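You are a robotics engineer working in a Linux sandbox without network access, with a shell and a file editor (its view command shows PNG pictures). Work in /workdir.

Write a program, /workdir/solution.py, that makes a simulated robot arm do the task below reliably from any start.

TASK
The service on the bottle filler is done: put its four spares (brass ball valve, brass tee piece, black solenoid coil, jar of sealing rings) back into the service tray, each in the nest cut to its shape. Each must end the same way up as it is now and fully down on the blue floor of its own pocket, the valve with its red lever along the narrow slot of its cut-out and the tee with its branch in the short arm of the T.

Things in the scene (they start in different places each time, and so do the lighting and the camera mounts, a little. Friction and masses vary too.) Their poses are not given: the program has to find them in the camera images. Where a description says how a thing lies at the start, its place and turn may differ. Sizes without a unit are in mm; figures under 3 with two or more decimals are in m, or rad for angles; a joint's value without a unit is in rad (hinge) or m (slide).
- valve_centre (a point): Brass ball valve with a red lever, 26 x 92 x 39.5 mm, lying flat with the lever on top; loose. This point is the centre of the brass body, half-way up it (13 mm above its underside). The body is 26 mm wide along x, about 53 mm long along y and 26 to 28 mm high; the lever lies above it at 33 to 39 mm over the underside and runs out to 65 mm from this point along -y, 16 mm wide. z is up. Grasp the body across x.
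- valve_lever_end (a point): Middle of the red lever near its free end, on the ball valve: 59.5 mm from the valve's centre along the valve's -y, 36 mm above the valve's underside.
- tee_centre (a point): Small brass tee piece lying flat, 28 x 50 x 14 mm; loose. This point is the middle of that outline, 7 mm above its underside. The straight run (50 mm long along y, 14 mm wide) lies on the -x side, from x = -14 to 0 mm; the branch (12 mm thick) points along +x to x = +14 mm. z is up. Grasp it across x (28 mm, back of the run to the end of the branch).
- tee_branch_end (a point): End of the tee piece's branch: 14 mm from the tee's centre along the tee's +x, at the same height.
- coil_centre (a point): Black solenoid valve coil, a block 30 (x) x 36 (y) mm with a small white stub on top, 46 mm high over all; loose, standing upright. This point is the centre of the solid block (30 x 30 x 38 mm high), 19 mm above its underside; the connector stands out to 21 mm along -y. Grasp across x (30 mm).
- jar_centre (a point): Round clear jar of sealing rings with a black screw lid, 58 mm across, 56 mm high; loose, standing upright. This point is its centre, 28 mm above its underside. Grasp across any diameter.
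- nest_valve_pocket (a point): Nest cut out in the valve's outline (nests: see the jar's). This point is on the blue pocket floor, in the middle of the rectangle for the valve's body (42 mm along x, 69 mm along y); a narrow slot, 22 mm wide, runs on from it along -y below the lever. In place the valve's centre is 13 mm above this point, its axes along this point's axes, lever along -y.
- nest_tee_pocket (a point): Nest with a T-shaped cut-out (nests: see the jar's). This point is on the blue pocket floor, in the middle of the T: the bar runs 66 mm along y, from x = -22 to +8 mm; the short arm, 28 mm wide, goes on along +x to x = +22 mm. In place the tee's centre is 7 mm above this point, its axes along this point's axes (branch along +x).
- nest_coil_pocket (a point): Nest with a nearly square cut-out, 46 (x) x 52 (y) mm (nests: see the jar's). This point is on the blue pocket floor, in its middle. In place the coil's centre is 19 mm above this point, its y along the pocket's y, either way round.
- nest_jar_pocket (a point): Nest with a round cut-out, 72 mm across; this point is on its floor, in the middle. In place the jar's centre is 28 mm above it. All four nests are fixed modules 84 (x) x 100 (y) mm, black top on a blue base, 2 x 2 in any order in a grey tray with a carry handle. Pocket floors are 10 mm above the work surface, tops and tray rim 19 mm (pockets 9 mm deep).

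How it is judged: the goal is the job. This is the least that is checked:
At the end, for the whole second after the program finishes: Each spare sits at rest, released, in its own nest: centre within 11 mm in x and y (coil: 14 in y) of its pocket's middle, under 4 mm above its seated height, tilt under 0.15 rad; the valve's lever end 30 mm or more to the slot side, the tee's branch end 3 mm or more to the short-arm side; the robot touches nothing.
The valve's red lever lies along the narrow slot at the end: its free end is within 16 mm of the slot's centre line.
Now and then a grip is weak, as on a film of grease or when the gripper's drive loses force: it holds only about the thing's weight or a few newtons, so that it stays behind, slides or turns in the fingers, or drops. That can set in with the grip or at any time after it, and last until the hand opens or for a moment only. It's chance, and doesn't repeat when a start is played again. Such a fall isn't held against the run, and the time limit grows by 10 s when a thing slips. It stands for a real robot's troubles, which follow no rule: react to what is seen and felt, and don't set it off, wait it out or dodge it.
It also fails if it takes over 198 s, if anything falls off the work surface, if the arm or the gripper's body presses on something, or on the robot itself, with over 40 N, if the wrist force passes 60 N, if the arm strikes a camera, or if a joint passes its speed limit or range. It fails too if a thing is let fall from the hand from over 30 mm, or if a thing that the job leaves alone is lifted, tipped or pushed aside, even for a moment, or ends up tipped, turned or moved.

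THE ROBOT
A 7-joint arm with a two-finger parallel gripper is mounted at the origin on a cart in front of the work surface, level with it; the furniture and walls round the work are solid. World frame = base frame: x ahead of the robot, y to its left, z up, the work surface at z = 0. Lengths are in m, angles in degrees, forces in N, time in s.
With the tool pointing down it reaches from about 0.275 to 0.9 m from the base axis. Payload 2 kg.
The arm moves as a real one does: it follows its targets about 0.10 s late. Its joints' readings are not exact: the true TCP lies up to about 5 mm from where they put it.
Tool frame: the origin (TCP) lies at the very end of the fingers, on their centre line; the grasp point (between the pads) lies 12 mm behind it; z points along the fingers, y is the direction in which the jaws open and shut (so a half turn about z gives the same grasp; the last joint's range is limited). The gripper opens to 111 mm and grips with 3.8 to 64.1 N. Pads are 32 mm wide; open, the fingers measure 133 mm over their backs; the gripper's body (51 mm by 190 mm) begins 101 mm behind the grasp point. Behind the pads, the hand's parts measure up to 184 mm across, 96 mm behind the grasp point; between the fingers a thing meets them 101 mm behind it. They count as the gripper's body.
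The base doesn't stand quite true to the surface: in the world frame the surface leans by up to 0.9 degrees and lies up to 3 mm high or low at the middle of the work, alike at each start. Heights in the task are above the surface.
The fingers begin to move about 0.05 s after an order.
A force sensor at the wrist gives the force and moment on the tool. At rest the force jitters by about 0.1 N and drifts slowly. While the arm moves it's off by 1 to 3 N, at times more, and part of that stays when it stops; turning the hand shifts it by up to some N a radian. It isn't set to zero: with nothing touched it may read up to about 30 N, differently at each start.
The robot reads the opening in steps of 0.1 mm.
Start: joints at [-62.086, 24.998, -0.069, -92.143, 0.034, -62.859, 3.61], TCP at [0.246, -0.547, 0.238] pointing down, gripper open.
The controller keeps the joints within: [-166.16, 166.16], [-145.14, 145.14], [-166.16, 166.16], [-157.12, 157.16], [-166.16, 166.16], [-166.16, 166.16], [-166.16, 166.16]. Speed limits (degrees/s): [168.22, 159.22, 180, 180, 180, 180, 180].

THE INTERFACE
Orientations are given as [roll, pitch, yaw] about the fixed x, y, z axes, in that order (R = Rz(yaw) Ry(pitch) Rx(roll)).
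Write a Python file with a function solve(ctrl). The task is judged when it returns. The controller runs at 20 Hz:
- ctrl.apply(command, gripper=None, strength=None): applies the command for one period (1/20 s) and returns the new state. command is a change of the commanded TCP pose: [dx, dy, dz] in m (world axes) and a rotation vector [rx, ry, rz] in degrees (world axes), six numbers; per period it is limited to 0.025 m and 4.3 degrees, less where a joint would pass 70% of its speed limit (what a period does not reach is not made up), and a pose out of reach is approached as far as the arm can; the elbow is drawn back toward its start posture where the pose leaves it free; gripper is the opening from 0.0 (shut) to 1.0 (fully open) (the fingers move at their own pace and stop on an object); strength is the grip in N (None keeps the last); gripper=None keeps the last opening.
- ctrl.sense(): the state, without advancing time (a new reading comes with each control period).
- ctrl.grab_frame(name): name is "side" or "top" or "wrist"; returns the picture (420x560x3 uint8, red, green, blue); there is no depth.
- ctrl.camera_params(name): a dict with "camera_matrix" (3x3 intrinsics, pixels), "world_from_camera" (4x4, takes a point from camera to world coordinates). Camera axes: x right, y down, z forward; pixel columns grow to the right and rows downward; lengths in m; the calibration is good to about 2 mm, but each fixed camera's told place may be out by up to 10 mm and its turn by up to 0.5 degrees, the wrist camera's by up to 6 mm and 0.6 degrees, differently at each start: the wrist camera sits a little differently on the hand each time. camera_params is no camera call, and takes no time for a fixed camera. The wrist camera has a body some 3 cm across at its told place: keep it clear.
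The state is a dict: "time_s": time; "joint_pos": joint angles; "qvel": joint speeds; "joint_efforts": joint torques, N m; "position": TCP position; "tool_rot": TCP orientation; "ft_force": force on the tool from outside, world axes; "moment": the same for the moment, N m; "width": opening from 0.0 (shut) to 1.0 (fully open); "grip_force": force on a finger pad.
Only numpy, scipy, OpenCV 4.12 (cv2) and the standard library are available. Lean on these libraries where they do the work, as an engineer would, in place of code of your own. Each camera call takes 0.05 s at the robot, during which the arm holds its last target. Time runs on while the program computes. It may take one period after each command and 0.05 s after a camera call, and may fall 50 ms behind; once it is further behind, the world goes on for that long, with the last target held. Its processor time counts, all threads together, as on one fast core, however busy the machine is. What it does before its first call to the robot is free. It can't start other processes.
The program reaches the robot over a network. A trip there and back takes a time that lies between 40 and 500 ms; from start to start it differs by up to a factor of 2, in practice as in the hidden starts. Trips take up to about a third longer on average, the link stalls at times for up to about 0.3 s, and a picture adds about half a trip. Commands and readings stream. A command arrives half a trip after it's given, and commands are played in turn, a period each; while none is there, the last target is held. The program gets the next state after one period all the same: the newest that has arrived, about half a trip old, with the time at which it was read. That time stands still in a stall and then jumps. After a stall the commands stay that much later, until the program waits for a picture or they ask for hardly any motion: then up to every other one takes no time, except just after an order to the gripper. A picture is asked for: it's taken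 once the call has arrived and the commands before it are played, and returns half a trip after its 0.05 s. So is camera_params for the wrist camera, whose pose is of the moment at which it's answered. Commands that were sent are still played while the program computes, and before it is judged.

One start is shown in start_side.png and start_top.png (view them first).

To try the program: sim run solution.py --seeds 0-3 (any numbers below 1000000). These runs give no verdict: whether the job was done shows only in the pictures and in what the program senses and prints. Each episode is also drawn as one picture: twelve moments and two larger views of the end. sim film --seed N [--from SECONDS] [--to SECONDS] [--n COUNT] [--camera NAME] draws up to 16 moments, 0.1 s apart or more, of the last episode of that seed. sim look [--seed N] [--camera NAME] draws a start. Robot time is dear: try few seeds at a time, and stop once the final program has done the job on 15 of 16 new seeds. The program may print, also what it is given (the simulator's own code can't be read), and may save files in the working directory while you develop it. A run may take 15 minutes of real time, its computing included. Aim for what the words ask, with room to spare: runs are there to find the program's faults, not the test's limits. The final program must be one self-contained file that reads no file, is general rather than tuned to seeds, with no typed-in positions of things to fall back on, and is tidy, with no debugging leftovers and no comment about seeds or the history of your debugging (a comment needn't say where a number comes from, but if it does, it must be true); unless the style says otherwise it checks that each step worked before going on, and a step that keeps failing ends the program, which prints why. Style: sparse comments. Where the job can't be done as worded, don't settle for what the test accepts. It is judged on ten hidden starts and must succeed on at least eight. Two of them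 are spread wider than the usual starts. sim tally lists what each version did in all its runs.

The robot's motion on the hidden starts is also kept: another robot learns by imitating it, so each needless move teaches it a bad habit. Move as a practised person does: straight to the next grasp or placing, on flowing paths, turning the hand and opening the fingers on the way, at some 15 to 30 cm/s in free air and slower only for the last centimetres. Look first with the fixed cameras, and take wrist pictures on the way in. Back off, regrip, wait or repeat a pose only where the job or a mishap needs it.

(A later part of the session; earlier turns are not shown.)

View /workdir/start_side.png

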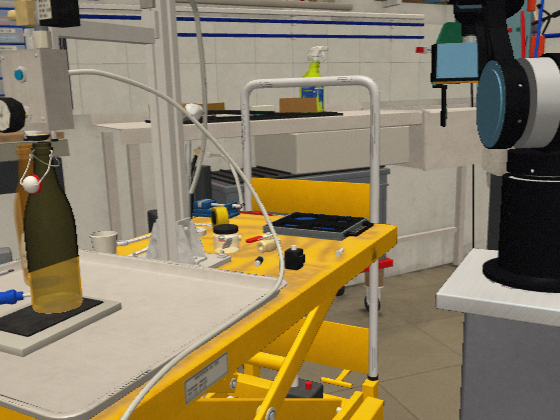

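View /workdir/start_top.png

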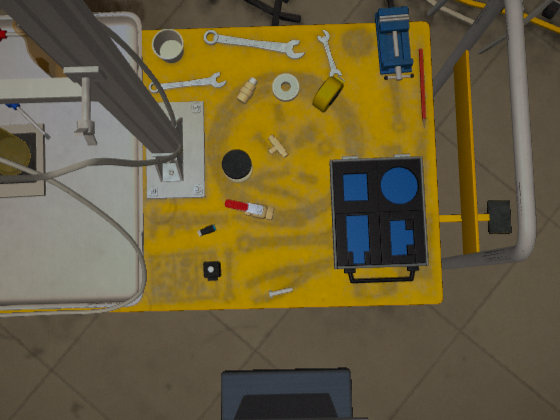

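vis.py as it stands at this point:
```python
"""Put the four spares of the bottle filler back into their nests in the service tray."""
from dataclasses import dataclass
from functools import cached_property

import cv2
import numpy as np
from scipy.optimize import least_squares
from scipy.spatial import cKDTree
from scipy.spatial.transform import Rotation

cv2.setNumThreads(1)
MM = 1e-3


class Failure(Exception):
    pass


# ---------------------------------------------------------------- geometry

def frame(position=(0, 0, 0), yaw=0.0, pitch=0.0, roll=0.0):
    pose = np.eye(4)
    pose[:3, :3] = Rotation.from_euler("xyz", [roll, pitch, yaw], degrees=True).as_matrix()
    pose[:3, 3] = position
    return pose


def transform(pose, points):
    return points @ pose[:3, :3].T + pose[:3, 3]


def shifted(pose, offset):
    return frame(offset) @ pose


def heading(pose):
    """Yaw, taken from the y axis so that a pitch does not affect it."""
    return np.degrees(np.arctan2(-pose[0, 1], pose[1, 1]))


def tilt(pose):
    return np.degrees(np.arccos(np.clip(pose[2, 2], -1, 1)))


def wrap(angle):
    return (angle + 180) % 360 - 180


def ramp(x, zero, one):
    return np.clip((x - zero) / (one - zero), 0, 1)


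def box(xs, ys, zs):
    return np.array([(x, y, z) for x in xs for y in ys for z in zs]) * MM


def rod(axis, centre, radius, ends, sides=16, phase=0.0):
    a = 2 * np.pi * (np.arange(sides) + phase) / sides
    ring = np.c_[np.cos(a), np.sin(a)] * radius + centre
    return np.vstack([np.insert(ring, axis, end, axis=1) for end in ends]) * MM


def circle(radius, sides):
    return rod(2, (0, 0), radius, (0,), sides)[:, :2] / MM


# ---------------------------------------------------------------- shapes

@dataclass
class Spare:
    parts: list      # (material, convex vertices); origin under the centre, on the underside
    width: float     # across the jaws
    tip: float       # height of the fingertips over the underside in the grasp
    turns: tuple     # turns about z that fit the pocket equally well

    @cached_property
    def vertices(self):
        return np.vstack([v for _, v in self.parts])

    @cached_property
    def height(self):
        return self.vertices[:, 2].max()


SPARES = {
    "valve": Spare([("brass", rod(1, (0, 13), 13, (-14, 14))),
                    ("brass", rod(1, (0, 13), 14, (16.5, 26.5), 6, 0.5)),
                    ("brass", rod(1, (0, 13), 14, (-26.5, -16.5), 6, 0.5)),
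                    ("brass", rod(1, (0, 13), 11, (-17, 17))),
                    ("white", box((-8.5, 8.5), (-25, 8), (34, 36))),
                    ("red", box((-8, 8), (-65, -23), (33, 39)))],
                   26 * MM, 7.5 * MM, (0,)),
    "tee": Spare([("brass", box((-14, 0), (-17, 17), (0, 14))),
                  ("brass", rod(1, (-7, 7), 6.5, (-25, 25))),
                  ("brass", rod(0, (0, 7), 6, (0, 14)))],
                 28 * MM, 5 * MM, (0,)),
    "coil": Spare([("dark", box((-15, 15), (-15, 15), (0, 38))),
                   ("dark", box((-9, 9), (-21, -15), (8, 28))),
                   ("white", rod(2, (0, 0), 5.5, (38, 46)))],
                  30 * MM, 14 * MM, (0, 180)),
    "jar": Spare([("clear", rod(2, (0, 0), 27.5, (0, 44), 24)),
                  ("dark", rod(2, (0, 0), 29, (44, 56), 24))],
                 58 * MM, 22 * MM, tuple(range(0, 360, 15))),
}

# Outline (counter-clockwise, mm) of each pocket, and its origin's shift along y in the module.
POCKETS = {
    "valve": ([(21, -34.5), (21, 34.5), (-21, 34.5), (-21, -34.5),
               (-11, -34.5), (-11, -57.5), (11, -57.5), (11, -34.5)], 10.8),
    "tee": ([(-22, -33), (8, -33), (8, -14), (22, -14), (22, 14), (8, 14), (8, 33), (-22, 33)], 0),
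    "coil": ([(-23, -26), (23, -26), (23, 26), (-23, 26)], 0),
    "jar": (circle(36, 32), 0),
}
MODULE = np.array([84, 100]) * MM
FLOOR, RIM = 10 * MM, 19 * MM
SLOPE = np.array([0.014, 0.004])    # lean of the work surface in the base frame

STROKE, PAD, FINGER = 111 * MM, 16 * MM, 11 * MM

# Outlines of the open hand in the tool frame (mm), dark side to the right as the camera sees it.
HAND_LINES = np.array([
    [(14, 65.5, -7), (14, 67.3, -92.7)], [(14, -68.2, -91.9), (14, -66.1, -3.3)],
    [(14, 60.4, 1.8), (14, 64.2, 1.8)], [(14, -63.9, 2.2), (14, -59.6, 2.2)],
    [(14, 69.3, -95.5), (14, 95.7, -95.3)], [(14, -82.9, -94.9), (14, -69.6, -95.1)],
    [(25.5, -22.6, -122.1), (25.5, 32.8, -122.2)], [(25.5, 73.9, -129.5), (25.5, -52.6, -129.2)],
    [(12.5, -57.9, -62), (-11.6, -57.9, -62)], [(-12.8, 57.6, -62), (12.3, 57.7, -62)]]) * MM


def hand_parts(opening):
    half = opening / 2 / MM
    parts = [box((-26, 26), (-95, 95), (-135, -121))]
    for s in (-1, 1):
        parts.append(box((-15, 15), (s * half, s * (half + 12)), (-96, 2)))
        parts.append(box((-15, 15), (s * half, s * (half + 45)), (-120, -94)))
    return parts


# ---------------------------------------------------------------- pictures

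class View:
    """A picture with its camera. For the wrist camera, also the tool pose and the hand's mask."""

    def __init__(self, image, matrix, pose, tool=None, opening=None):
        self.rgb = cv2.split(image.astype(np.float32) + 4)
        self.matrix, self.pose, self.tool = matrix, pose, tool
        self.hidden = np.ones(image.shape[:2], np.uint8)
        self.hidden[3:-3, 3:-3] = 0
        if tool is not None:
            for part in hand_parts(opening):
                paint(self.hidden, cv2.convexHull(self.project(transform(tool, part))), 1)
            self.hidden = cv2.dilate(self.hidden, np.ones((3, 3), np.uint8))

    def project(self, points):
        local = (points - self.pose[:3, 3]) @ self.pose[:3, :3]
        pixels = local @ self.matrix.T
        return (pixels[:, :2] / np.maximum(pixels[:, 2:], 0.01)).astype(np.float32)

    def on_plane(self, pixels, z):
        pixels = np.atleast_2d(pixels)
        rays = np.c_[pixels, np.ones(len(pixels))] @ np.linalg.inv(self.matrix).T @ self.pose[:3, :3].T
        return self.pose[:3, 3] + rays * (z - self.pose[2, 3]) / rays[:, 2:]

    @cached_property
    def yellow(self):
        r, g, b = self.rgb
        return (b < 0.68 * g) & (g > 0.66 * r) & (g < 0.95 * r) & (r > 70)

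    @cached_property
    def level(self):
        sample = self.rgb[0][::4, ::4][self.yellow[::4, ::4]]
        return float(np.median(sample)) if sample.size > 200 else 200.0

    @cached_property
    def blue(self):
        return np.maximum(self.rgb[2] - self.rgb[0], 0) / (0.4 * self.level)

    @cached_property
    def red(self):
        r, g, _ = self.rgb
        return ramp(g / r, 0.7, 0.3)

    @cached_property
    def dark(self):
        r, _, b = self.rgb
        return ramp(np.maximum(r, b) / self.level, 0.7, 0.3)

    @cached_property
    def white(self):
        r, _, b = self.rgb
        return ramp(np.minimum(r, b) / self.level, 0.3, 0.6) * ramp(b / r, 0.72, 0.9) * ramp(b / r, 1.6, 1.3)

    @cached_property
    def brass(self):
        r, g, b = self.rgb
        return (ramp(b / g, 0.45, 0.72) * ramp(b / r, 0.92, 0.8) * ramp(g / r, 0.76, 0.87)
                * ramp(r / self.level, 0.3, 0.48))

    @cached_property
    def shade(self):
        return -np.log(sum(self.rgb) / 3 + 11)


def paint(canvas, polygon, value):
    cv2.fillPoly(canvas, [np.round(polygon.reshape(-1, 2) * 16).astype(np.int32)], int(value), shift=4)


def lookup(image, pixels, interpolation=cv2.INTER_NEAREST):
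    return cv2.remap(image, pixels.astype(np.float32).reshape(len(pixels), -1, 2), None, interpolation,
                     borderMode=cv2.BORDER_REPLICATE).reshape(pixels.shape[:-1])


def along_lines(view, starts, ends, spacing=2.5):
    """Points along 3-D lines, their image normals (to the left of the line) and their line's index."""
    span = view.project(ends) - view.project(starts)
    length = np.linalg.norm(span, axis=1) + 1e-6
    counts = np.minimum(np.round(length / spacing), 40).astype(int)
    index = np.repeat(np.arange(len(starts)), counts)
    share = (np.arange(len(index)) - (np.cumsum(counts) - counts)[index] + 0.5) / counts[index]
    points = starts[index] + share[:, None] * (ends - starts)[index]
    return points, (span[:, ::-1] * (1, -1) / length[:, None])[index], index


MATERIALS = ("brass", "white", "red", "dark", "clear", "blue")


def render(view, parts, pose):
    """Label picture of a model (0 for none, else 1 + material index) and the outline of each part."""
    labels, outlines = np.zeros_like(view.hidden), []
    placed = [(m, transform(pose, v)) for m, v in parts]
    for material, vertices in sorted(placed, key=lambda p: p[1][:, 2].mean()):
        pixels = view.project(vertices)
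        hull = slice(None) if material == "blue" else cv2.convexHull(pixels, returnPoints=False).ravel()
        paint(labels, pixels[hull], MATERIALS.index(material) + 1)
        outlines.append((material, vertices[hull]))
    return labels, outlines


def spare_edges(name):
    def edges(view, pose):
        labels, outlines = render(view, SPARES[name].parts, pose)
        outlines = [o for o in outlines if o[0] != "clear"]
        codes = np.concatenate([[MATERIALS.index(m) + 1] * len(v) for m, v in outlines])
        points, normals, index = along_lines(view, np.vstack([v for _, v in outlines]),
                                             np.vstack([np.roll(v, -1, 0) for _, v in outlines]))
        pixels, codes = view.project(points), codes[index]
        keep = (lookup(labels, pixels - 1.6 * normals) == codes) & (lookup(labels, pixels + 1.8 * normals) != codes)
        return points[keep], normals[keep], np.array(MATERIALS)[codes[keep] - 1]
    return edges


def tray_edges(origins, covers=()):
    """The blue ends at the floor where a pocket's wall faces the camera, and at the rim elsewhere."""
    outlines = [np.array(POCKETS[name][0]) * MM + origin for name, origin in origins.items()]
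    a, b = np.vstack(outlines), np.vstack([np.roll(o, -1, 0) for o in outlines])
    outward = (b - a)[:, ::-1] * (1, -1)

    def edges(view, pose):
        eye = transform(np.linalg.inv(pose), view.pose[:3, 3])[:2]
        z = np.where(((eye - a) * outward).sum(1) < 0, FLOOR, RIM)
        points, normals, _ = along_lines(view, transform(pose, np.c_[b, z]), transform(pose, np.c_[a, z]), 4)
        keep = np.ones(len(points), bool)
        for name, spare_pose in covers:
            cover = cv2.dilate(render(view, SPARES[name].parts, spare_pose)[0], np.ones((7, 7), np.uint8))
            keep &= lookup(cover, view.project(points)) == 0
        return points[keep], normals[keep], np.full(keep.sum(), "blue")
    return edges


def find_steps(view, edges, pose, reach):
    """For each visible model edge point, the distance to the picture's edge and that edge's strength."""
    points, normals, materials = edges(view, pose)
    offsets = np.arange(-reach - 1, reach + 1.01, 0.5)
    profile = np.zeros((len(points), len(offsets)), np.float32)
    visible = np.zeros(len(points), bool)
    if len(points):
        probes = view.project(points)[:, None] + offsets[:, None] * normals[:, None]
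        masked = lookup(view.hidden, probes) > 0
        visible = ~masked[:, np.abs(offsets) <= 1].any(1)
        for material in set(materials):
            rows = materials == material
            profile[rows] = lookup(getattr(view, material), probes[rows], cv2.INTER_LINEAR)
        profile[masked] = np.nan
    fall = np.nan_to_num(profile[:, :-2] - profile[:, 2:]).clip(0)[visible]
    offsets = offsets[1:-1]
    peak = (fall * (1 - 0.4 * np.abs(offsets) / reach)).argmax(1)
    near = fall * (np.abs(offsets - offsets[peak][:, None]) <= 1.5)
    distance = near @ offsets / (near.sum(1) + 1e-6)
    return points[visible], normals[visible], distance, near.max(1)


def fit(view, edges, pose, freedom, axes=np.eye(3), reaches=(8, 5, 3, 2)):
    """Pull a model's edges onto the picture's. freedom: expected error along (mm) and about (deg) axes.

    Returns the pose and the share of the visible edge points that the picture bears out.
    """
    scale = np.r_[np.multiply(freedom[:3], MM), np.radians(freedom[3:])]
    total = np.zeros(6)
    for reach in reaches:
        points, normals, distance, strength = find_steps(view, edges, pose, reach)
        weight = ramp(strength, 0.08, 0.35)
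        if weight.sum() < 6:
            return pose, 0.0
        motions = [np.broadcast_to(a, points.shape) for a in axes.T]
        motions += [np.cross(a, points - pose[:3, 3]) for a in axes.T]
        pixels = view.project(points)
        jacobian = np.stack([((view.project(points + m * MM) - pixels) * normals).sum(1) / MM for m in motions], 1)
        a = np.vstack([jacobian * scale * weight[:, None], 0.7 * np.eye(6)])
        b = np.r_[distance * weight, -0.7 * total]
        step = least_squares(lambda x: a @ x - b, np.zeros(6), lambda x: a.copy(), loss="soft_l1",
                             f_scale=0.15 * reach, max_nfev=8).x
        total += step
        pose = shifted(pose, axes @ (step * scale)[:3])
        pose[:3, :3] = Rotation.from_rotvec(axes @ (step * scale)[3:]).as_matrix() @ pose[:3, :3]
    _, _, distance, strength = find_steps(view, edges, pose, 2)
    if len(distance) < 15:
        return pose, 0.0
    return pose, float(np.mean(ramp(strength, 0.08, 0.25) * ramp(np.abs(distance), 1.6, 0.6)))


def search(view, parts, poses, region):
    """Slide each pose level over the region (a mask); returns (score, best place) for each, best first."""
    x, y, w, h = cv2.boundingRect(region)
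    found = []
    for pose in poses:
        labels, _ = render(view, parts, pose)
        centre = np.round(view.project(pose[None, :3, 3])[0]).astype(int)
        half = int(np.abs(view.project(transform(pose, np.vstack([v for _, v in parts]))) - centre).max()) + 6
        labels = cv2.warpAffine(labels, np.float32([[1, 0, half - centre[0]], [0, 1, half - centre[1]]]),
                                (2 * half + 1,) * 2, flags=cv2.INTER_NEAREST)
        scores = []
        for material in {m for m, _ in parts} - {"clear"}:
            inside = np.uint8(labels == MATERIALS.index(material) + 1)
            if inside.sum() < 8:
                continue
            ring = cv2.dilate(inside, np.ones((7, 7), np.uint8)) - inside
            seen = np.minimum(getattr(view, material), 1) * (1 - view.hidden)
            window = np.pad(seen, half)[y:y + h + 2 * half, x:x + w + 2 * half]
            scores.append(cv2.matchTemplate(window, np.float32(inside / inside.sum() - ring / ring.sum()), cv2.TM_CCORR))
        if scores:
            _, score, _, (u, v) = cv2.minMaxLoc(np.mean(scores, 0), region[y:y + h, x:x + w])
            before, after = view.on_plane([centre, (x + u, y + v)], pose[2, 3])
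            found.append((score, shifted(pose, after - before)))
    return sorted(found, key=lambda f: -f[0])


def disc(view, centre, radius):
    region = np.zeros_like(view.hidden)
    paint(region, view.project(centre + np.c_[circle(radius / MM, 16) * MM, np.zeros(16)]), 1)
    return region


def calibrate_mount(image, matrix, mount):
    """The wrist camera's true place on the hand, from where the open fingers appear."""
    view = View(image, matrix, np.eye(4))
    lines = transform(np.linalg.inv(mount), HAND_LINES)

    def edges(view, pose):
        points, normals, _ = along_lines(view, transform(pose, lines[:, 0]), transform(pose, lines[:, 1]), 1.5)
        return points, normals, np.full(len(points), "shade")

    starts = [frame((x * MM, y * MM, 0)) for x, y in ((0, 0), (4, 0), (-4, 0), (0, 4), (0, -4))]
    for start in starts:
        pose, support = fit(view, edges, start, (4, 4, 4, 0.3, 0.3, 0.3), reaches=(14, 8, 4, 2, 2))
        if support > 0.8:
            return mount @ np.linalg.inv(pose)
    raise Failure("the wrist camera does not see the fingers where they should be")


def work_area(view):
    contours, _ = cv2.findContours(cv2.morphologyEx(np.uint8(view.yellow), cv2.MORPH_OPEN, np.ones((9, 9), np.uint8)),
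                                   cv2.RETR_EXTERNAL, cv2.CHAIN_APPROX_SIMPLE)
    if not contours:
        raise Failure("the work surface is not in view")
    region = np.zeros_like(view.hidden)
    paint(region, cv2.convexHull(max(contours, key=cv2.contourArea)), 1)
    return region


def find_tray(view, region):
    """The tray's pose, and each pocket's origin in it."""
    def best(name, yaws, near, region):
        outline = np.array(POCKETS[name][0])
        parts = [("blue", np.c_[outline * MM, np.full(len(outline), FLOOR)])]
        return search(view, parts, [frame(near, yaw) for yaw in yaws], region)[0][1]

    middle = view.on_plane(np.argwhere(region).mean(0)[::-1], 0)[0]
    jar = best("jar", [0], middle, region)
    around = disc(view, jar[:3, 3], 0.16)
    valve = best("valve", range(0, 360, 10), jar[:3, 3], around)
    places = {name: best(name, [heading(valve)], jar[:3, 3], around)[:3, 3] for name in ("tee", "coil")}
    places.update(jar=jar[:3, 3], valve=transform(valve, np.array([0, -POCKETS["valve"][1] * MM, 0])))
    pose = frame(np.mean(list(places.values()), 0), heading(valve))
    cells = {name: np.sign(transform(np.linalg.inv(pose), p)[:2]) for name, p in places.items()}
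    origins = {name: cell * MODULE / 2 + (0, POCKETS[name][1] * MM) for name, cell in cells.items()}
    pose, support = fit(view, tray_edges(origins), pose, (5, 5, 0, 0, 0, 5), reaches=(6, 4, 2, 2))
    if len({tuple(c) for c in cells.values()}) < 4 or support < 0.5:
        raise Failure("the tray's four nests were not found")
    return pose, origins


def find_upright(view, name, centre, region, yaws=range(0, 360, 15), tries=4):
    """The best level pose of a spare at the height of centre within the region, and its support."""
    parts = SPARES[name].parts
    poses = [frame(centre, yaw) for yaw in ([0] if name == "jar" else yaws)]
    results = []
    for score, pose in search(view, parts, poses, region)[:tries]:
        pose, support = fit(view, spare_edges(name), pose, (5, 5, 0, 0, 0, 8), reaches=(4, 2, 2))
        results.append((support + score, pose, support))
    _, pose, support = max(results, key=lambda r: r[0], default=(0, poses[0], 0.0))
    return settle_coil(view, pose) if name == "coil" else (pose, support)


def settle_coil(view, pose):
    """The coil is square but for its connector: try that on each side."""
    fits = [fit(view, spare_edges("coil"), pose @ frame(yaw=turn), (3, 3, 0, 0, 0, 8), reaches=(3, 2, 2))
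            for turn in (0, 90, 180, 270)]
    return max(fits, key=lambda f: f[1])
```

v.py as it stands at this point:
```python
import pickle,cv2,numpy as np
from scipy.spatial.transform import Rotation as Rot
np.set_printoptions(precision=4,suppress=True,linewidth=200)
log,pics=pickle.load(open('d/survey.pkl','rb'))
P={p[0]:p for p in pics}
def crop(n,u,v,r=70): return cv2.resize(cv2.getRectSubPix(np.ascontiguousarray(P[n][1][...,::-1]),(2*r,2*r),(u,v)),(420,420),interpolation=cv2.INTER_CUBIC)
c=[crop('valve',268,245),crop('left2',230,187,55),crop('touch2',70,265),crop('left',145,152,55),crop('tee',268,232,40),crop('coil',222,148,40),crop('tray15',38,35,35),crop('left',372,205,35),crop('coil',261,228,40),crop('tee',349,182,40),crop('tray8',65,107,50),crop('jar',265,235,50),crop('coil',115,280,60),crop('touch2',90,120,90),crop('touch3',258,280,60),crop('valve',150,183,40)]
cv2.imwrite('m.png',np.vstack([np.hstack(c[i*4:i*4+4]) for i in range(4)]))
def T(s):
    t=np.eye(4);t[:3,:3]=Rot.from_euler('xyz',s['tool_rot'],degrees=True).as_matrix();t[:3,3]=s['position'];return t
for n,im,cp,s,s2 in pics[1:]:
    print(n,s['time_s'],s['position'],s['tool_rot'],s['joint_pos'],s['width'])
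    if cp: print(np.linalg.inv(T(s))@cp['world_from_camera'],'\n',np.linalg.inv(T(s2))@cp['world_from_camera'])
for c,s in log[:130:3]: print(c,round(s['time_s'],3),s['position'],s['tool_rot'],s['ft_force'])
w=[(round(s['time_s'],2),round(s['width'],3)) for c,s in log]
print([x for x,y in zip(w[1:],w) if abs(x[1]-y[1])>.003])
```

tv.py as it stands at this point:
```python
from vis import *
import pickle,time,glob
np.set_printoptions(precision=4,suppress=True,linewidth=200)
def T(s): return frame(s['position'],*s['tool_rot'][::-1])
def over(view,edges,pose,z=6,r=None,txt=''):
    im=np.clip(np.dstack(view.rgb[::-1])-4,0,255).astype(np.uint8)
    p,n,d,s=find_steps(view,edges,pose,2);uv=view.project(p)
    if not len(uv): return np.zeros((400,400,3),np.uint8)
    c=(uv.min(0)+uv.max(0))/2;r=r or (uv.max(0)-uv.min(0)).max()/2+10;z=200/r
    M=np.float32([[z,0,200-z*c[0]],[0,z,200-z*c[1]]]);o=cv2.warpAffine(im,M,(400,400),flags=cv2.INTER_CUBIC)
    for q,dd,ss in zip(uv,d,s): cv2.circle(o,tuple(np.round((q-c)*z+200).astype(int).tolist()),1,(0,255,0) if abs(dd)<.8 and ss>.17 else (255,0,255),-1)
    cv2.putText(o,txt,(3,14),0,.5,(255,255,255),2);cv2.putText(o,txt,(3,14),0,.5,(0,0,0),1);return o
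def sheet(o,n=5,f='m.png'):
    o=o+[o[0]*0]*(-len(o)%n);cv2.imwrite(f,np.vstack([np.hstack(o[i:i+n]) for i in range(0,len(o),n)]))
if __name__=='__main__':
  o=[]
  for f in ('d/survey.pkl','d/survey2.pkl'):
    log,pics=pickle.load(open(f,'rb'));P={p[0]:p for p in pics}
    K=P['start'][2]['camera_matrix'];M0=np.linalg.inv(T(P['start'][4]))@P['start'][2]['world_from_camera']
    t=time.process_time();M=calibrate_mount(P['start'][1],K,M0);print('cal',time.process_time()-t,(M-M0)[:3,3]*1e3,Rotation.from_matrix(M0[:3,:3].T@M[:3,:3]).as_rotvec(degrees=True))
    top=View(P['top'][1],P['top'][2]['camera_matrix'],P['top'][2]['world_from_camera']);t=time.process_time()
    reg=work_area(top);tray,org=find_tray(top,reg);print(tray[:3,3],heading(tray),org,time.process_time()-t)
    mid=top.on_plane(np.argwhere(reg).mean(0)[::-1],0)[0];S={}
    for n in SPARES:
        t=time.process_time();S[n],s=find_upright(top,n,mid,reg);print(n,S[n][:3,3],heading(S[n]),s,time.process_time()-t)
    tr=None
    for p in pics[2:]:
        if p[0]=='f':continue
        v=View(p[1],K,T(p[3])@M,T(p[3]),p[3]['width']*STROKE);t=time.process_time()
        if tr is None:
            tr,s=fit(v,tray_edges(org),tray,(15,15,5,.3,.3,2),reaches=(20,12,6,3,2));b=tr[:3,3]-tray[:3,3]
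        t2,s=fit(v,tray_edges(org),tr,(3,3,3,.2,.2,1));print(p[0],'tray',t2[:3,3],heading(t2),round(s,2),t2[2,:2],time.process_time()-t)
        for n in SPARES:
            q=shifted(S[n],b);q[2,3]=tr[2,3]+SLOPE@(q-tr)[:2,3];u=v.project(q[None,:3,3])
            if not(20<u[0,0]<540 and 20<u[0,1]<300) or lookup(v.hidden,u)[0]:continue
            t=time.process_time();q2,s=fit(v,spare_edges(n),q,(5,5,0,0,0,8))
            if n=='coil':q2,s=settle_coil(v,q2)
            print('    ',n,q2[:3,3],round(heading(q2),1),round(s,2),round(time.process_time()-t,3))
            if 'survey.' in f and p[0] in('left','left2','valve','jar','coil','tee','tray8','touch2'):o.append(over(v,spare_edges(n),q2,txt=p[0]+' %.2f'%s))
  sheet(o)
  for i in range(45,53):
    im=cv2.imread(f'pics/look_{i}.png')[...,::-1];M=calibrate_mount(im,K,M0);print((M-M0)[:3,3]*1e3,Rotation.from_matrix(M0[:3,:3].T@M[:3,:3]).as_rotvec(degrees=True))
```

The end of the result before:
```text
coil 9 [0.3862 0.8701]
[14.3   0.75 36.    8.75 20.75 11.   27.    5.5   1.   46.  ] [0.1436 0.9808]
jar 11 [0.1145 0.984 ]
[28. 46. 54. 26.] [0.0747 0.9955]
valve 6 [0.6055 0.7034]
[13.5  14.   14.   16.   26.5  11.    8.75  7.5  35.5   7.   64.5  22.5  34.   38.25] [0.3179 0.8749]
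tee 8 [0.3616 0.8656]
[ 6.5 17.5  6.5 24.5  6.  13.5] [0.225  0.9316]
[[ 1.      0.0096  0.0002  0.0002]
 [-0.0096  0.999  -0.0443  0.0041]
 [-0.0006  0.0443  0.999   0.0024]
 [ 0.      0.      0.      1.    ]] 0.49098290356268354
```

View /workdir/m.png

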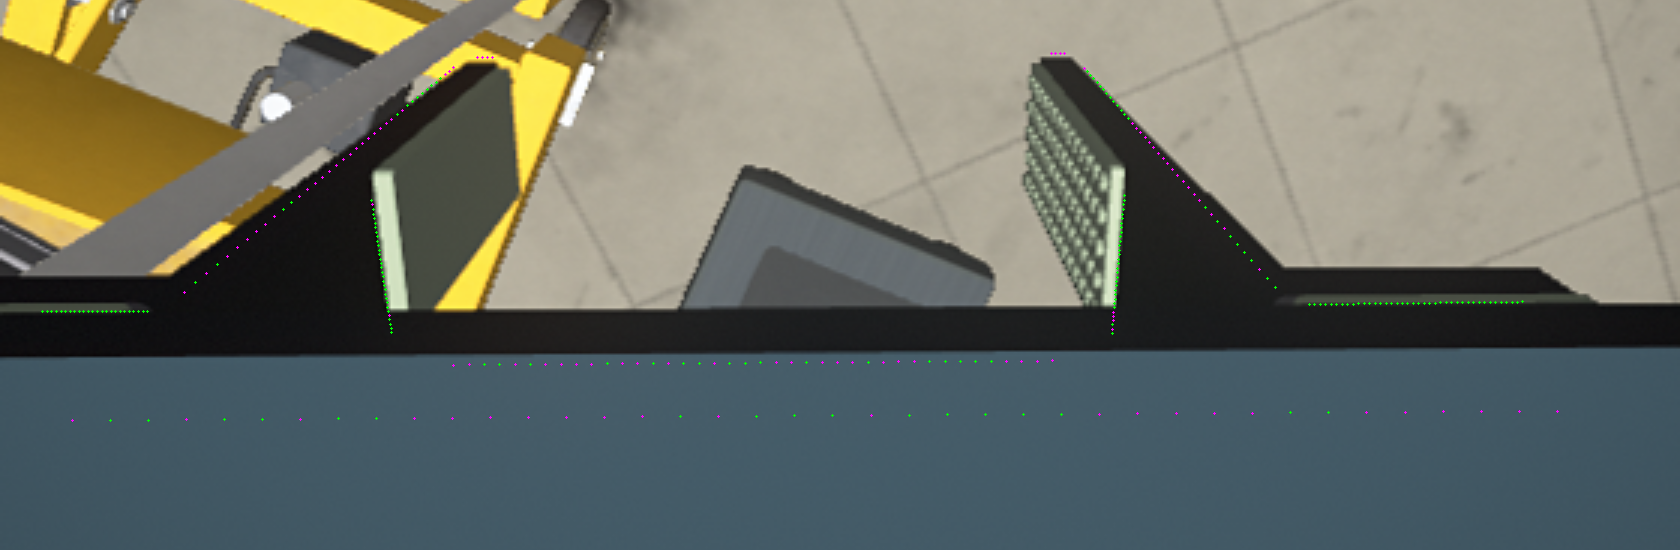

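```bash
cd /workdir; python3 - <<'E'
s=open('vis.py').read()
a=s.index('SPARES = {');b=s.index('# Outline (counter')
s=s[:a]+'''SPARES = {
    "valve": Spare([("brass", rod(1, (0, 13), 13.5, (-14, 14))),
                    ("brass", rod(1, (0, 13), 14, (16, 26.5), 6, 0.5)),
                    ("brass", rod(1, (0, 13), 14, (-26.5, -16), 6, 0.5)),
                    ("brass", rod(1, (0, 13), 11, (-17, 17))),
                    ("white", box((-8.7, 8.7), (-25, 7.5), (33.5, 35.5))),
                    ("red", box((-7.2, 7.2), (-64.5, -22.5), (34, 38.3)))],
                   26 * MM, 7.5 * MM, (0,)),
    "tee": Spare([("brass", box((-13.5, -0.5), (-17.5, 17.5), (0.3, 13.5))),
                  ("brass", rod(1, (-7, 7), 6.5, (-24.5, 24.5))),
                  ("brass", rod(0, (0, 7), 6, (-1, 13.5)))],
                 28 * MM, 5 * MM, (0,)),
    "coil": Spare([("dark", box((-14.2, 14.2), (-14.2, 14.2), (0.5, 36.3))),
                   ("dark", box((-8.8, 8.8), (-20.8, -14), (11, 27))),
                   ("white", rod(2, (0, 0), 5.5, (36.3, 46)))],
                  30 * MM, 14 * MM, (0, 180)),
    "jar": Spare([("clear", rod(2, (0, 0), 27.5, (0, 45), 24)),
                  ("dark", np.vstack([rod(2, (0, 0), 28, (46, 54), 24), rod(2, (0, 0), 26, (56,), 24)]))],
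                 58 * MM, 22 * MM, tuple(range(0, 360, 15))),
}

'''+s[b:]
s=s.replace("(-11.6, -57.9, -62)], [(-12.8, 57.6, -62)","(-5, -57.9, -62)], [(-5, 57.6, -62)")
a=s.index('    starts = [frame((x * MM');b=s.index('def work_area')
s=s[:a]+'''    points, normals, _ = edges(view, np.eye(4))
    shifts = np.mgrid[-8:8.1:1.5, -8:8.1:1, -6:6.1:3].reshape(3, -1).T * MM
    pixels = view.project((points + shifts[:, None]).reshape(-1, 3)).reshape(len(shifts), -1, 2)
    contrast = lookup(view.shade, pixels - 3 * normals) - lookup(view.shade, pixels + 3 * normals)
    start = frame(shifts[contrast.clip(0, 0.8).sum(1).argmax()])
    pose, support = fit(view, edges, start, (4, 4, 4, 0.4, 0.4, 0.4), reaches=(5, 3, 2, 2))
    if support < 0.7:
        raise Failure("the wrist camera does not see the fingers where they should be")
    return mount @ np.linalg.inv(pose)


'''+s[b:]
open('vis.py','w').write(s)
E
for s in $(seq 9 24); do sim look --seed $s --camera wrist >/dev/null; done
cat > tt.py <<'E'
from tv import *
import vis
log,pics=pickle.load(open('d/survey.pkl','rb'));P={p[0]:p for p in pics}
K=P['start'][2]['camera_matrix'];M0=np.linalg.inv(T(P['start'][4]))@P['start'][2]['world_from_camera']
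of=vis.fit
def f2(*a,**k):
    r=of(*a,**k);f2.s=r[1];return r
vis.fit=f2
for i in range(45,69):
    im=cv2.imread(f'pics/look_{i}.png')[...,::-1];M=calibrate_mount(im,K,M0);print(((M-M0)[:3,3]*1e3).round(1),Rotation.from_matrix(M0[:3,:3].T@M[:3,:3]).as_rotvec(degrees=True).round(2),round(f2.s,2))
o=[]
for i in [*range(1,7),*range(9,45)]:
    im=cv2.imread(f'pics/look_{i}.png');top=View(im[...,::-1],P['top'][2]['camera_matrix'],P['top'][2]['world_from_camera'])
    reg=work_area(top);tray,org=find_tray(top,reg);t=f2.s;mid=top.on_plane(np.argwhere(reg).mean(0)[::-1],0)[0];r=[]
    for n in SPARES:
        q,s=find_upright(top,n,mid,reg);r.append((n,q[:2,3].round(2).tolist(),round(s,2)))
        if n in('coil','tee'):o.append(cv2.resize(over(top,spare_edges(n),q,r=22,txt=f'{i}'),(160,160),interpolation=cv2.INTER_AREA))
    print(i,tray[:2,3],round(heading(tray)),round(t,2),r)
sheet(o,12)
E
python3 tt.py; python3 tv.py | grep -v tray | head -50; python3 tt.py >/dev/null
```

View /workdir/m.png

```text
[-0.   3.5  0.4] [0.12 0.09 0.41] 0.98
[ 2.  -1.2 -1.3] [ 0.16 -0.12 -0.14] 1.0
[-2.7 -1.5  2. ] [0.18 0.36 0.23] 0.99
[-3.5 -0.6 -4.9] [0.02 0.11 0.56] 0.79
[-6.1 -2.2 -2.5] [-0.14  0.08 -0.06] 0.76
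[-2.2 -2.7  3.8] [0.24 0.23 0.36] 0.99
[-2.6  1.5  0.7] [ 0.35 -0.05  0.45] 0.97
[-1.   1.4  0.8] [ 0.2  -0.04 -0.21] 1.0
[-1.4 -2.6  1.7] [-0.33 -0.11  0.19] 0.99
[ 1.2  2.2 -3.4] [0.07 0.42 0.31] 0.98
[ 2.  -1.4 -2.7] [ 0.28 -0.33 -0.02] 0.99
[-4.  -0.8  3.5] [0.04 0.33 0.14] 0.94
[-1.3 -3.5  2.6] [-0.22 -0.05 -0.04] 1.0
[ 0.6 -2.4  0.8] [-0.04  0.22  0.21] 1.0
[-3.7  3.5  2.8] [0.39 0.51 0.13] 0.97
[0.5 0.6 2.5] [ 0.31 -0.06  0.01] 1.0
[-5.3  0.1  3.6] [-0.08  0.06 -0.23] 0.89
[ 1.  -2.   3.5] [ 0.29  0.16 -0.15] 1.0
[ 0.   1.4 -0. ] [-0.24  0.33 -0.3 ] 0.99
[-2.8 -1.7  1.6] [0.24 0.39 0.29] 0.94
[-3.6 -0.5  1.3] [-0.12 -0.07  0.14] 0.9
[ 0.4 -0.8 -2.1] [-0.14 -0.09  0.42] 0.98
[-1.4 -1.1  4.1] [ 0.41 -0.04 -0.07] 1.0
[-6.1  3.6 -1.9] [-0.29  0.26  0.45] 0.79
1 [ 0.554 -0.148] -102 1.0 [('valve', [0.46, 0.11], 0.93), ('tee', [0.68, 0.06], 1.0), ('coil', [0.65, -0.01], 0.97), ('jar', [0.54, 0.06], 1.0)]
2 [ 0.5611 -0.1377] -79 0.98 [('valve', [0.53, 0.03], 0.92), ('tee', [0.7, 0.05], 1.0), ('coil', [0.55, 0.14], 1.0), ('jar', [0.48, 0.23], 1.0)]
3 [ 0.5618 -0.1594] -98 1.0 [('valve', [0.46, 0.17], 0.95), ('tee', [0.53, 0.23], 0.99), ('coil', [0.71, -0.05], 1.0), ('jar', [0.64, 0.06], 1.0)]
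4 [ 0.5579 -0.193 ] -88 1.0 [('valve', [0.5, 0.14], 0.91), ('tee', [0.58, 0.1], 1.0), ('coil', [0.41, 0.21], 1.0), ('jar', [0.62, -0.0], 1.0)]
5 [ 0.5683 -0.1606] -98 1.0 [('valve', [0.52, 0.13], 0.97), ('tee', [0.67, -0.01], 1.0), ('coil', [0.64, 0.05], 1.0), ('jar', [0.46, 0.06], 1.0)]
6 [ 0.5447 -0.1676] -94 0.97 [('valve', [0.52, 0.19], 0.94), ('tee', [0.58, 0.04], 1.0), ('coil', [0.68, 0.08], 0.99), ('jar', [0.61, -0.03], 0.97)]
9 [ 0.5342 -0.1663] -94 1.0 [('valve', [0.64, 0.06], 0.97), ('tee', [0.5, 0.12], 1.0), ('coil', [0.46, 0.23], 1.0), ('jar', [0.69, -0.02], 1.0)]
10 [ 0.6139 -0.1385] -95 0.96 [('valve', [0.47, 0.1], 0.89), ('tee', [0.57, 0.05], 1.0), ('coil', [0.68, 0.11], 0.98), ('jar', [0.52, 0.22], 1.0)]
11 [ 0.5576 -0.1763] -82 1.0 [('valve', [0.67, 0.01], 0.92), ('tee', [0.46, 0.09], 0.95), ('coil', [0.44, 0.2], 1.0), ('jar', [0.52, -0.03], 1.0)]
12 [ 0.6171 -0.1715] -84 1.0 [('valve', [0.51, 0.0], 0.95), ('tee', [0.5, 0.21], 1.0), ('coil', [0.72, 0.0], 1.0), ('jar', [0.59, 0.08], 1.0)]
13 [ 0.6076 -0.1514] -97 0.94 [('valve', [0.62, 0.02], 0.91), ('tee', [0.57, 0.09], 0.99), ('coil', [0.67, 0.12], 0.88), ('jar', [0.47, 0.12], 0.97)]
14 [ 0.5708 -0.13  ] -101 1.0 [('valve', [0.6, 0.05], 0.95), ('tee', [0.7, 0.04], 0.99), ('coil', [0.46, 0.19], 1.0), ('jar', [0.5, 0.08], 1.0)]
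15 [ 0.5879 -0.1409] -99 0.97 [('valve', [0.65, 0.03], 0.94), ('tee', [0.54, 0.18], 1.0), ('coil', [0.47, 0.15], 0.99), ('jar', [0.52, 0.03], 1.0)]
16 [ 0.5664 -0.1346] -95 0.98 [('valve', [0.54, 0.07], 0.94), ('tee', [0.52, 0.18], 0.99), ('coil', [0.69, 0.09], 0.96), ('jar', [0.72, 0.02], 1.0)]
17 [ 0.5457 -0.1684] -80 1.0 [('valve', [0.65, 0.08], 0.91), ('tee', [0.69, -0.01], 1.0), ('coil', [0.43, 0.12], 1.0), ('jar', [0.55, 0.0], 1.0)]
18 [ 0.5364 -0.1289] -100 0.99 [('valve', [0.63, -0.0], 0.96), ('tee', [0.46, 0.15], 1.0), ('coil', [0.61, 0.1], 1.0), ('jar', [0.47, 0.04], 1.0)]
19 [ 0.5734 -0.1317] -94 1.0 [('valve', [0.45, 0.17], 0.96), ('tee', [0.72, 0.1], 1.0), ('coil', [0.51, 0.01], 1.0), ('jar', [0.55, 0.08], 1.0)]
20 [ 0.5866 -0.1367] -92 0.98 [('valve', [0.52, 0.08], 0.91), ('tee', [0.67, 0.08], 0.98), ('coil', [0.48, 0.01], 1.0), ('jar', [0.47, 0.2], 1.0)]
21 [ 0.5712 -0.1871] -99 1.0 [('valve', [0.57, 0.09], 0.92), ('tee', [0.69, 0.04], 0.99), ('coil', [0.48, 0.0], 1.0), ('jar', [0.55, -0.03], 0.99)]
22 [ 0.5828 -0.1393] -99 0.99 [('valve', [0.55, 0.01], 0.93), ('tee', [0.46, 0.17], 1.0), ('coil', [0.46, 0.09], 1.0), ('jar', [0.67, 0.08], 0.99)]
23 [ 0.5693 -0.1703] -88 1.0 [('valve', [0.63, 0.1], 0.9), ('tee', [0.55, 0.05], 1.0), ('coil', [0.58, -0.03], 1.0), ('jar', [0.51, 0.14], 1.0)]
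24 [ 0.5181 -0.1247] -101 0.98 [('valve', [0.45, 0.12], 0.94), ('tee', [0.52, 0.15], 1.0), ('coil', [0.58, 0.09], 1.0), ('jar', [0.63, 0.02], 0.99)]
25 [ 0.5368 -0.19  ] -88 0.99 [('valve', [0.48, 0.09], 0.96), ('tee', [0.55, -0.01], 1.0), ('coil', [0.5, 0.19], 1.0), ('jar', [0.67, 0.0], 0.99)]
26 [ 0.6033 -0.1061] -100 0.98 [('valve', [0.64, 0.03], 0.91), ('tee', [0.69, 0.12], 0.99), ('coil', [0.47, 0.05], 1.0), ('jar', [0.55, 0.12], 1.0)]
27 [ 0.5365 -0.2023] -90 0.99 [('valve', [0.52, 0.01], 0.97), ('tee', [0.64, 0.0], 1.0), ('coil', [0.5, 0.18], 1.0), ('jar', [0.54, 0.09], 1.0)]
28 [ 0.5979 -0.1481] -94 0.96 [('valve', [0.52, 0.16], 0.85), ('tee', [0.69, 0.03], 0.99), ('coil', [0.48, 0.01], 1.0), ('jar', [0.62, 0.09], 0.99)]
29 [ 0.6054 -0.1254] -85 1.0 [('valve', [0.49, 0.19], 0.94), ('tee', [0.67, 0.04], 1.0), ('coil', [0.51, 0.02], 1.0), ('jar', [0.58, 0.06], 1.0)]
30 [ 0.5469 -0.1508] -95 0.95 [('valve', [0.59, 0.12], 0.93), ('tee', [0.51, 0.23], 1.0), ('coil', [0.7, -0.04], 0.99), ('jar', [0.44, 0.17], 0.99)]
31 [ 0.6182 -0.1519] -99 1.0 [('valve', [0.47, 0.1], 0.96), ('tee', [0.68, -0.0], 1.0), ('coil', [0.45, 0.24], 1.0), ('jar', [0.57, 0.06], 1.0)]
32 [ 0.53   -0.1428] -96 1.0 [('valve', [0.44, 0.14], 0.93), ('tee', [0.68, -0.01], 1.0), ('coil', [0.62, 0.04], 1.0), ('jar', [0.52, 0.01], 1.0)]
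33 [ 0.5784 -0.1269] -89 0.99 [('valve', [0.54, 0.18], 0.9), ('tee', [0.56, 0.05], 1.0), ('coil', [0.68, 0.02], 1.0), ('jar', [0.43, 0.21], 1.0)]
34 [ 0.5904 -0.1008] -91 1.0 [('valve', [0.43, 0.22], 0.85), ('tee', [0.72, 0.06], 0.99), ('coil', [0.5, 0.07], 1.0), ('jar', [0.49, 0.19], 1.0)]
35 [ 0.5688 -0.1704] -94 1.0 [('valve', [0.58, -0.02], 0.95), ('tee', [0.53, 0.17], 1.0), ('coil', [0.42, 0.16], 1.0), ('jar', [0.46, 0.09], 1.0)]
36 [ 0.5594 -0.1923] -95 1.0 [('valve', [0.49, 0.17], 0.95), ('tee', [0.62, 0.06], 1.0), ('coil', [0.55, 0.07], 0.96), ('jar', [0.49, 0.01], 1.0)]
37 [ 0.5889 -0.1367] -85 1.0 [('valve', [0.59, 0.06], 0.95), ('tee', [0.51, 0.17], 1.0), ('coil', [0.66, 0.04], 1.0), ('jar', [0.51, 0.08], 0.99)]
38 [ 0.5849 -0.1684] -80 1.0 [('valve', [0.55, -0.02], 0.9), ('tee', [0.55, 0.11], 1.0), ('coil', [0.71, 0.09], 1.0), ('jar', [0.46, 0.03], 1.0)]
39 [ 0.5266 -0.1574] -92 1.0 [('valve', [0.52, 0.13], 0.96), ('tee', [0.67, -0.01], 0.99), ('coil', [0.66, 0.07], 1.0), ('jar', [0.47, 0.01], 1.0)]
40 [ 0.5708 -0.1363] -86 1.0 [('valve', [0.55, 0.01], 0.96), ('tee', [0.42, 0.17], 1.0), ('coil', [0.49, 0.13], 1.0), ('jar', [0.65, 0.08], 1.0)]
41 [ 0.5245 -0.1462] -87 1.0 [('valve', [0.49, 0.02], 0.98), ('tee', [0.65, 0.02], 1.0), ('coil', [0.42, 0.15], 1.0), ('jar', [0.52, 0.22], 1.0)]
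42 [ 0.5555 -0.1862] -94 1.0 [('valve', [0.5, 0.19], 0.94), ('tee', [0.71, -0.01], 1.0), ('coil', [0.45, 0.14], 1.0), ('jar', [0.6, 0.08], 1.0)]
43 [ 0.5326 -0.1967] -102 0.99 [('valve', [0.49, -0.03], 0.94), ('tee', [0.42, 0.22], 0.99), ('coil', [0.71, -0.05], 1.0), ('jar', [0.53, 0.07], 1.0)]
44 [ 0.5727 -0.1454] -83 1.0 [('valve', [0.43, 0.16], 0.89), ('tee', [0.52, 0.14], 0.99), ('coil', [0.6, 0.08], 1.0), ('jar', [0.55, 0.01], 1.0)]
cal 0.13666838699999984 [ 0.5771 -3.2182  1.1767] [0.2976 0.4214 0.4637]
[ 0.554 -0.148  0.   ] -101.51739429623937 {'tee': array([ 0.042, -0.05 ]), 'coil': array([0.042, 0.05 ]), 'jar': array([-0.042,  0.05 ]), 'valve': array([-0.042 , -0.0392])} 0.28483545899999996
valve [0.4552 0.1071 0.    ] -130.68602077291885 0.9286210134155373 0.21646181799999997
tee [0.6823 0.0629 0.    ] 31.98875980571881 0.9998627392021944 0.08023988299999996
coil [ 0.6493 -0.0065  0.    ] 129.27366880020384 0.9666666666666667 0.13944584100000013
jar [0.5372 0.059  0.    ] -0.1890906048871982 1.0 0.007468918999999907
     valve [0.4471 0.104  0.004 ] -131.3 0.87 0.009
     tee [0.6731 0.0593 0.007 ] 32.3 0.77 0.006
     coil [ 0.6409 -0.0094  0.0063] 130.4 0.97 0.028
     jar [0.5294 0.0553 0.005 ] -2.9 1.0 0.007
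     coil [ 0.6426 -0.0081  0.0063] 129.9 0.98 0.028
     jar [0.5301 0.0564 0.005 ] -0.6 0.98 0.006
     coil [ 0.6405 -0.0093  0.0063] 129.7 0.93 0.027
     valve [0.4473 0.1014 0.004 ] -131.4 0.9 0.012
     tee [0.6725 0.0581 0.007 ] 32.1 0.98 0.007
     jar [0.529  0.0541 0.005 ] -0.8 1.0 0.007
     valve [0.4475 0.1006 0.004 ] -131.3 0.93 0.011
     tee [0.6724 0.0565 0.007 ] 31.8 0.93 0.007
     coil [ 0.6399 -0.0125  0.0063] 127.8 0.96 0.023
     jar [0.5287 0.0531 0.005 ] 0.7 1.0 0.007
     valve [0.4479 0.1033 0.004 ] -130.8 0.87 0.011
     jar [0.53   0.0555 0.005 ] -0.3 0.99 0.01
     valve [0.446  0.1038 0.004 ] -130.2 0.93 0.01
     tee [0.6725 0.0608 0.007 ] 32.4 0.9 0.008
     coil [ 0.6405 -0.0083  0.0063] 129.9 0.96 0.03
     jar [0.5286 0.0565 0.005 ] -0.3 1.0 0.006
     valve [0.4453 0.1051 0.004 ] -129.0 0.74 0.011
     tee [0.6731 0.0601 0.007 ] 32.3 0.92 0.009
     coil [ 0.6406 -0.0092  0.0063] 129.2 0.98 0.031
     jar [0.5287 0.056  0.005 ] 1.3 0.97 0.009
     tee [0.673  0.0609 0.007 ] 32.3 1.0 0.009
     coil [ 0.6404 -0.0082  0.0063] 130.1 0.93 0.029
     valve [0.447  0.1041 0.004 ] -131.0 0.75 0.011
     jar [0.5292 0.056  0.005 ] 0.4 1.0 0.01
cal 0.11710161400000008 [ 2.0152 -1.1219 -1.3647] [ 0.161  -0.1238 -0.1401]
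[ 0.5416 -0.1736  0.    ] -99.5839968580136 {'tee': array([-0.042, -0.05 ]), 'coil': array([ 0.042, -0.05 ]), 'jar': array([-0.042,  0.05 ]), 'valve': array([0.042 , 0.0608])} 0.22275589699999987
valve [0.4451 0.1654 0.    ] 94.90209118408062 0.9456802400552669 0.27038817999999987
tee [0.5234 0.2226 0.    ] 54.359745685981196 0.9940072792615966 0.08018290299999986
coil [ 0.6963 -0.062   0.    ] 178.17868321669255 1.0 0.13468067500000025
jar [0.6305 0.0492 0.    ] 0.761134413375312 1.0 0.0091085599999996
     coil [ 0.683  -0.0682  0.0075] 175.5 0.97 0.033
     jar [0.6187 0.0412 0.007 ] 0.2 1.0 0.007
     jar [0.62   0.0434 0.007 ] 1.1 1.0 0.006
     valve [0.4358 0.1581 0.0049] 94.6 0.84 0.013
     tee [0.5136 0.2141 0.0062] 54.9 0.86 0.009
     coil [ 0.6834 -0.0675  0.0075] 176.8 0.99 0.025
     jar [0.619  0.0429 0.007 ] -1.2 1.0 0.005
     valve [0.436  0.157  0.0049] 94.6 0.87 0.012
     tee [0.5142 0.2128 0.0062] 54.1 0.87 0.007
     jar [0.619  0.0407 0.007 ] -2.2 1.0 0.006
```

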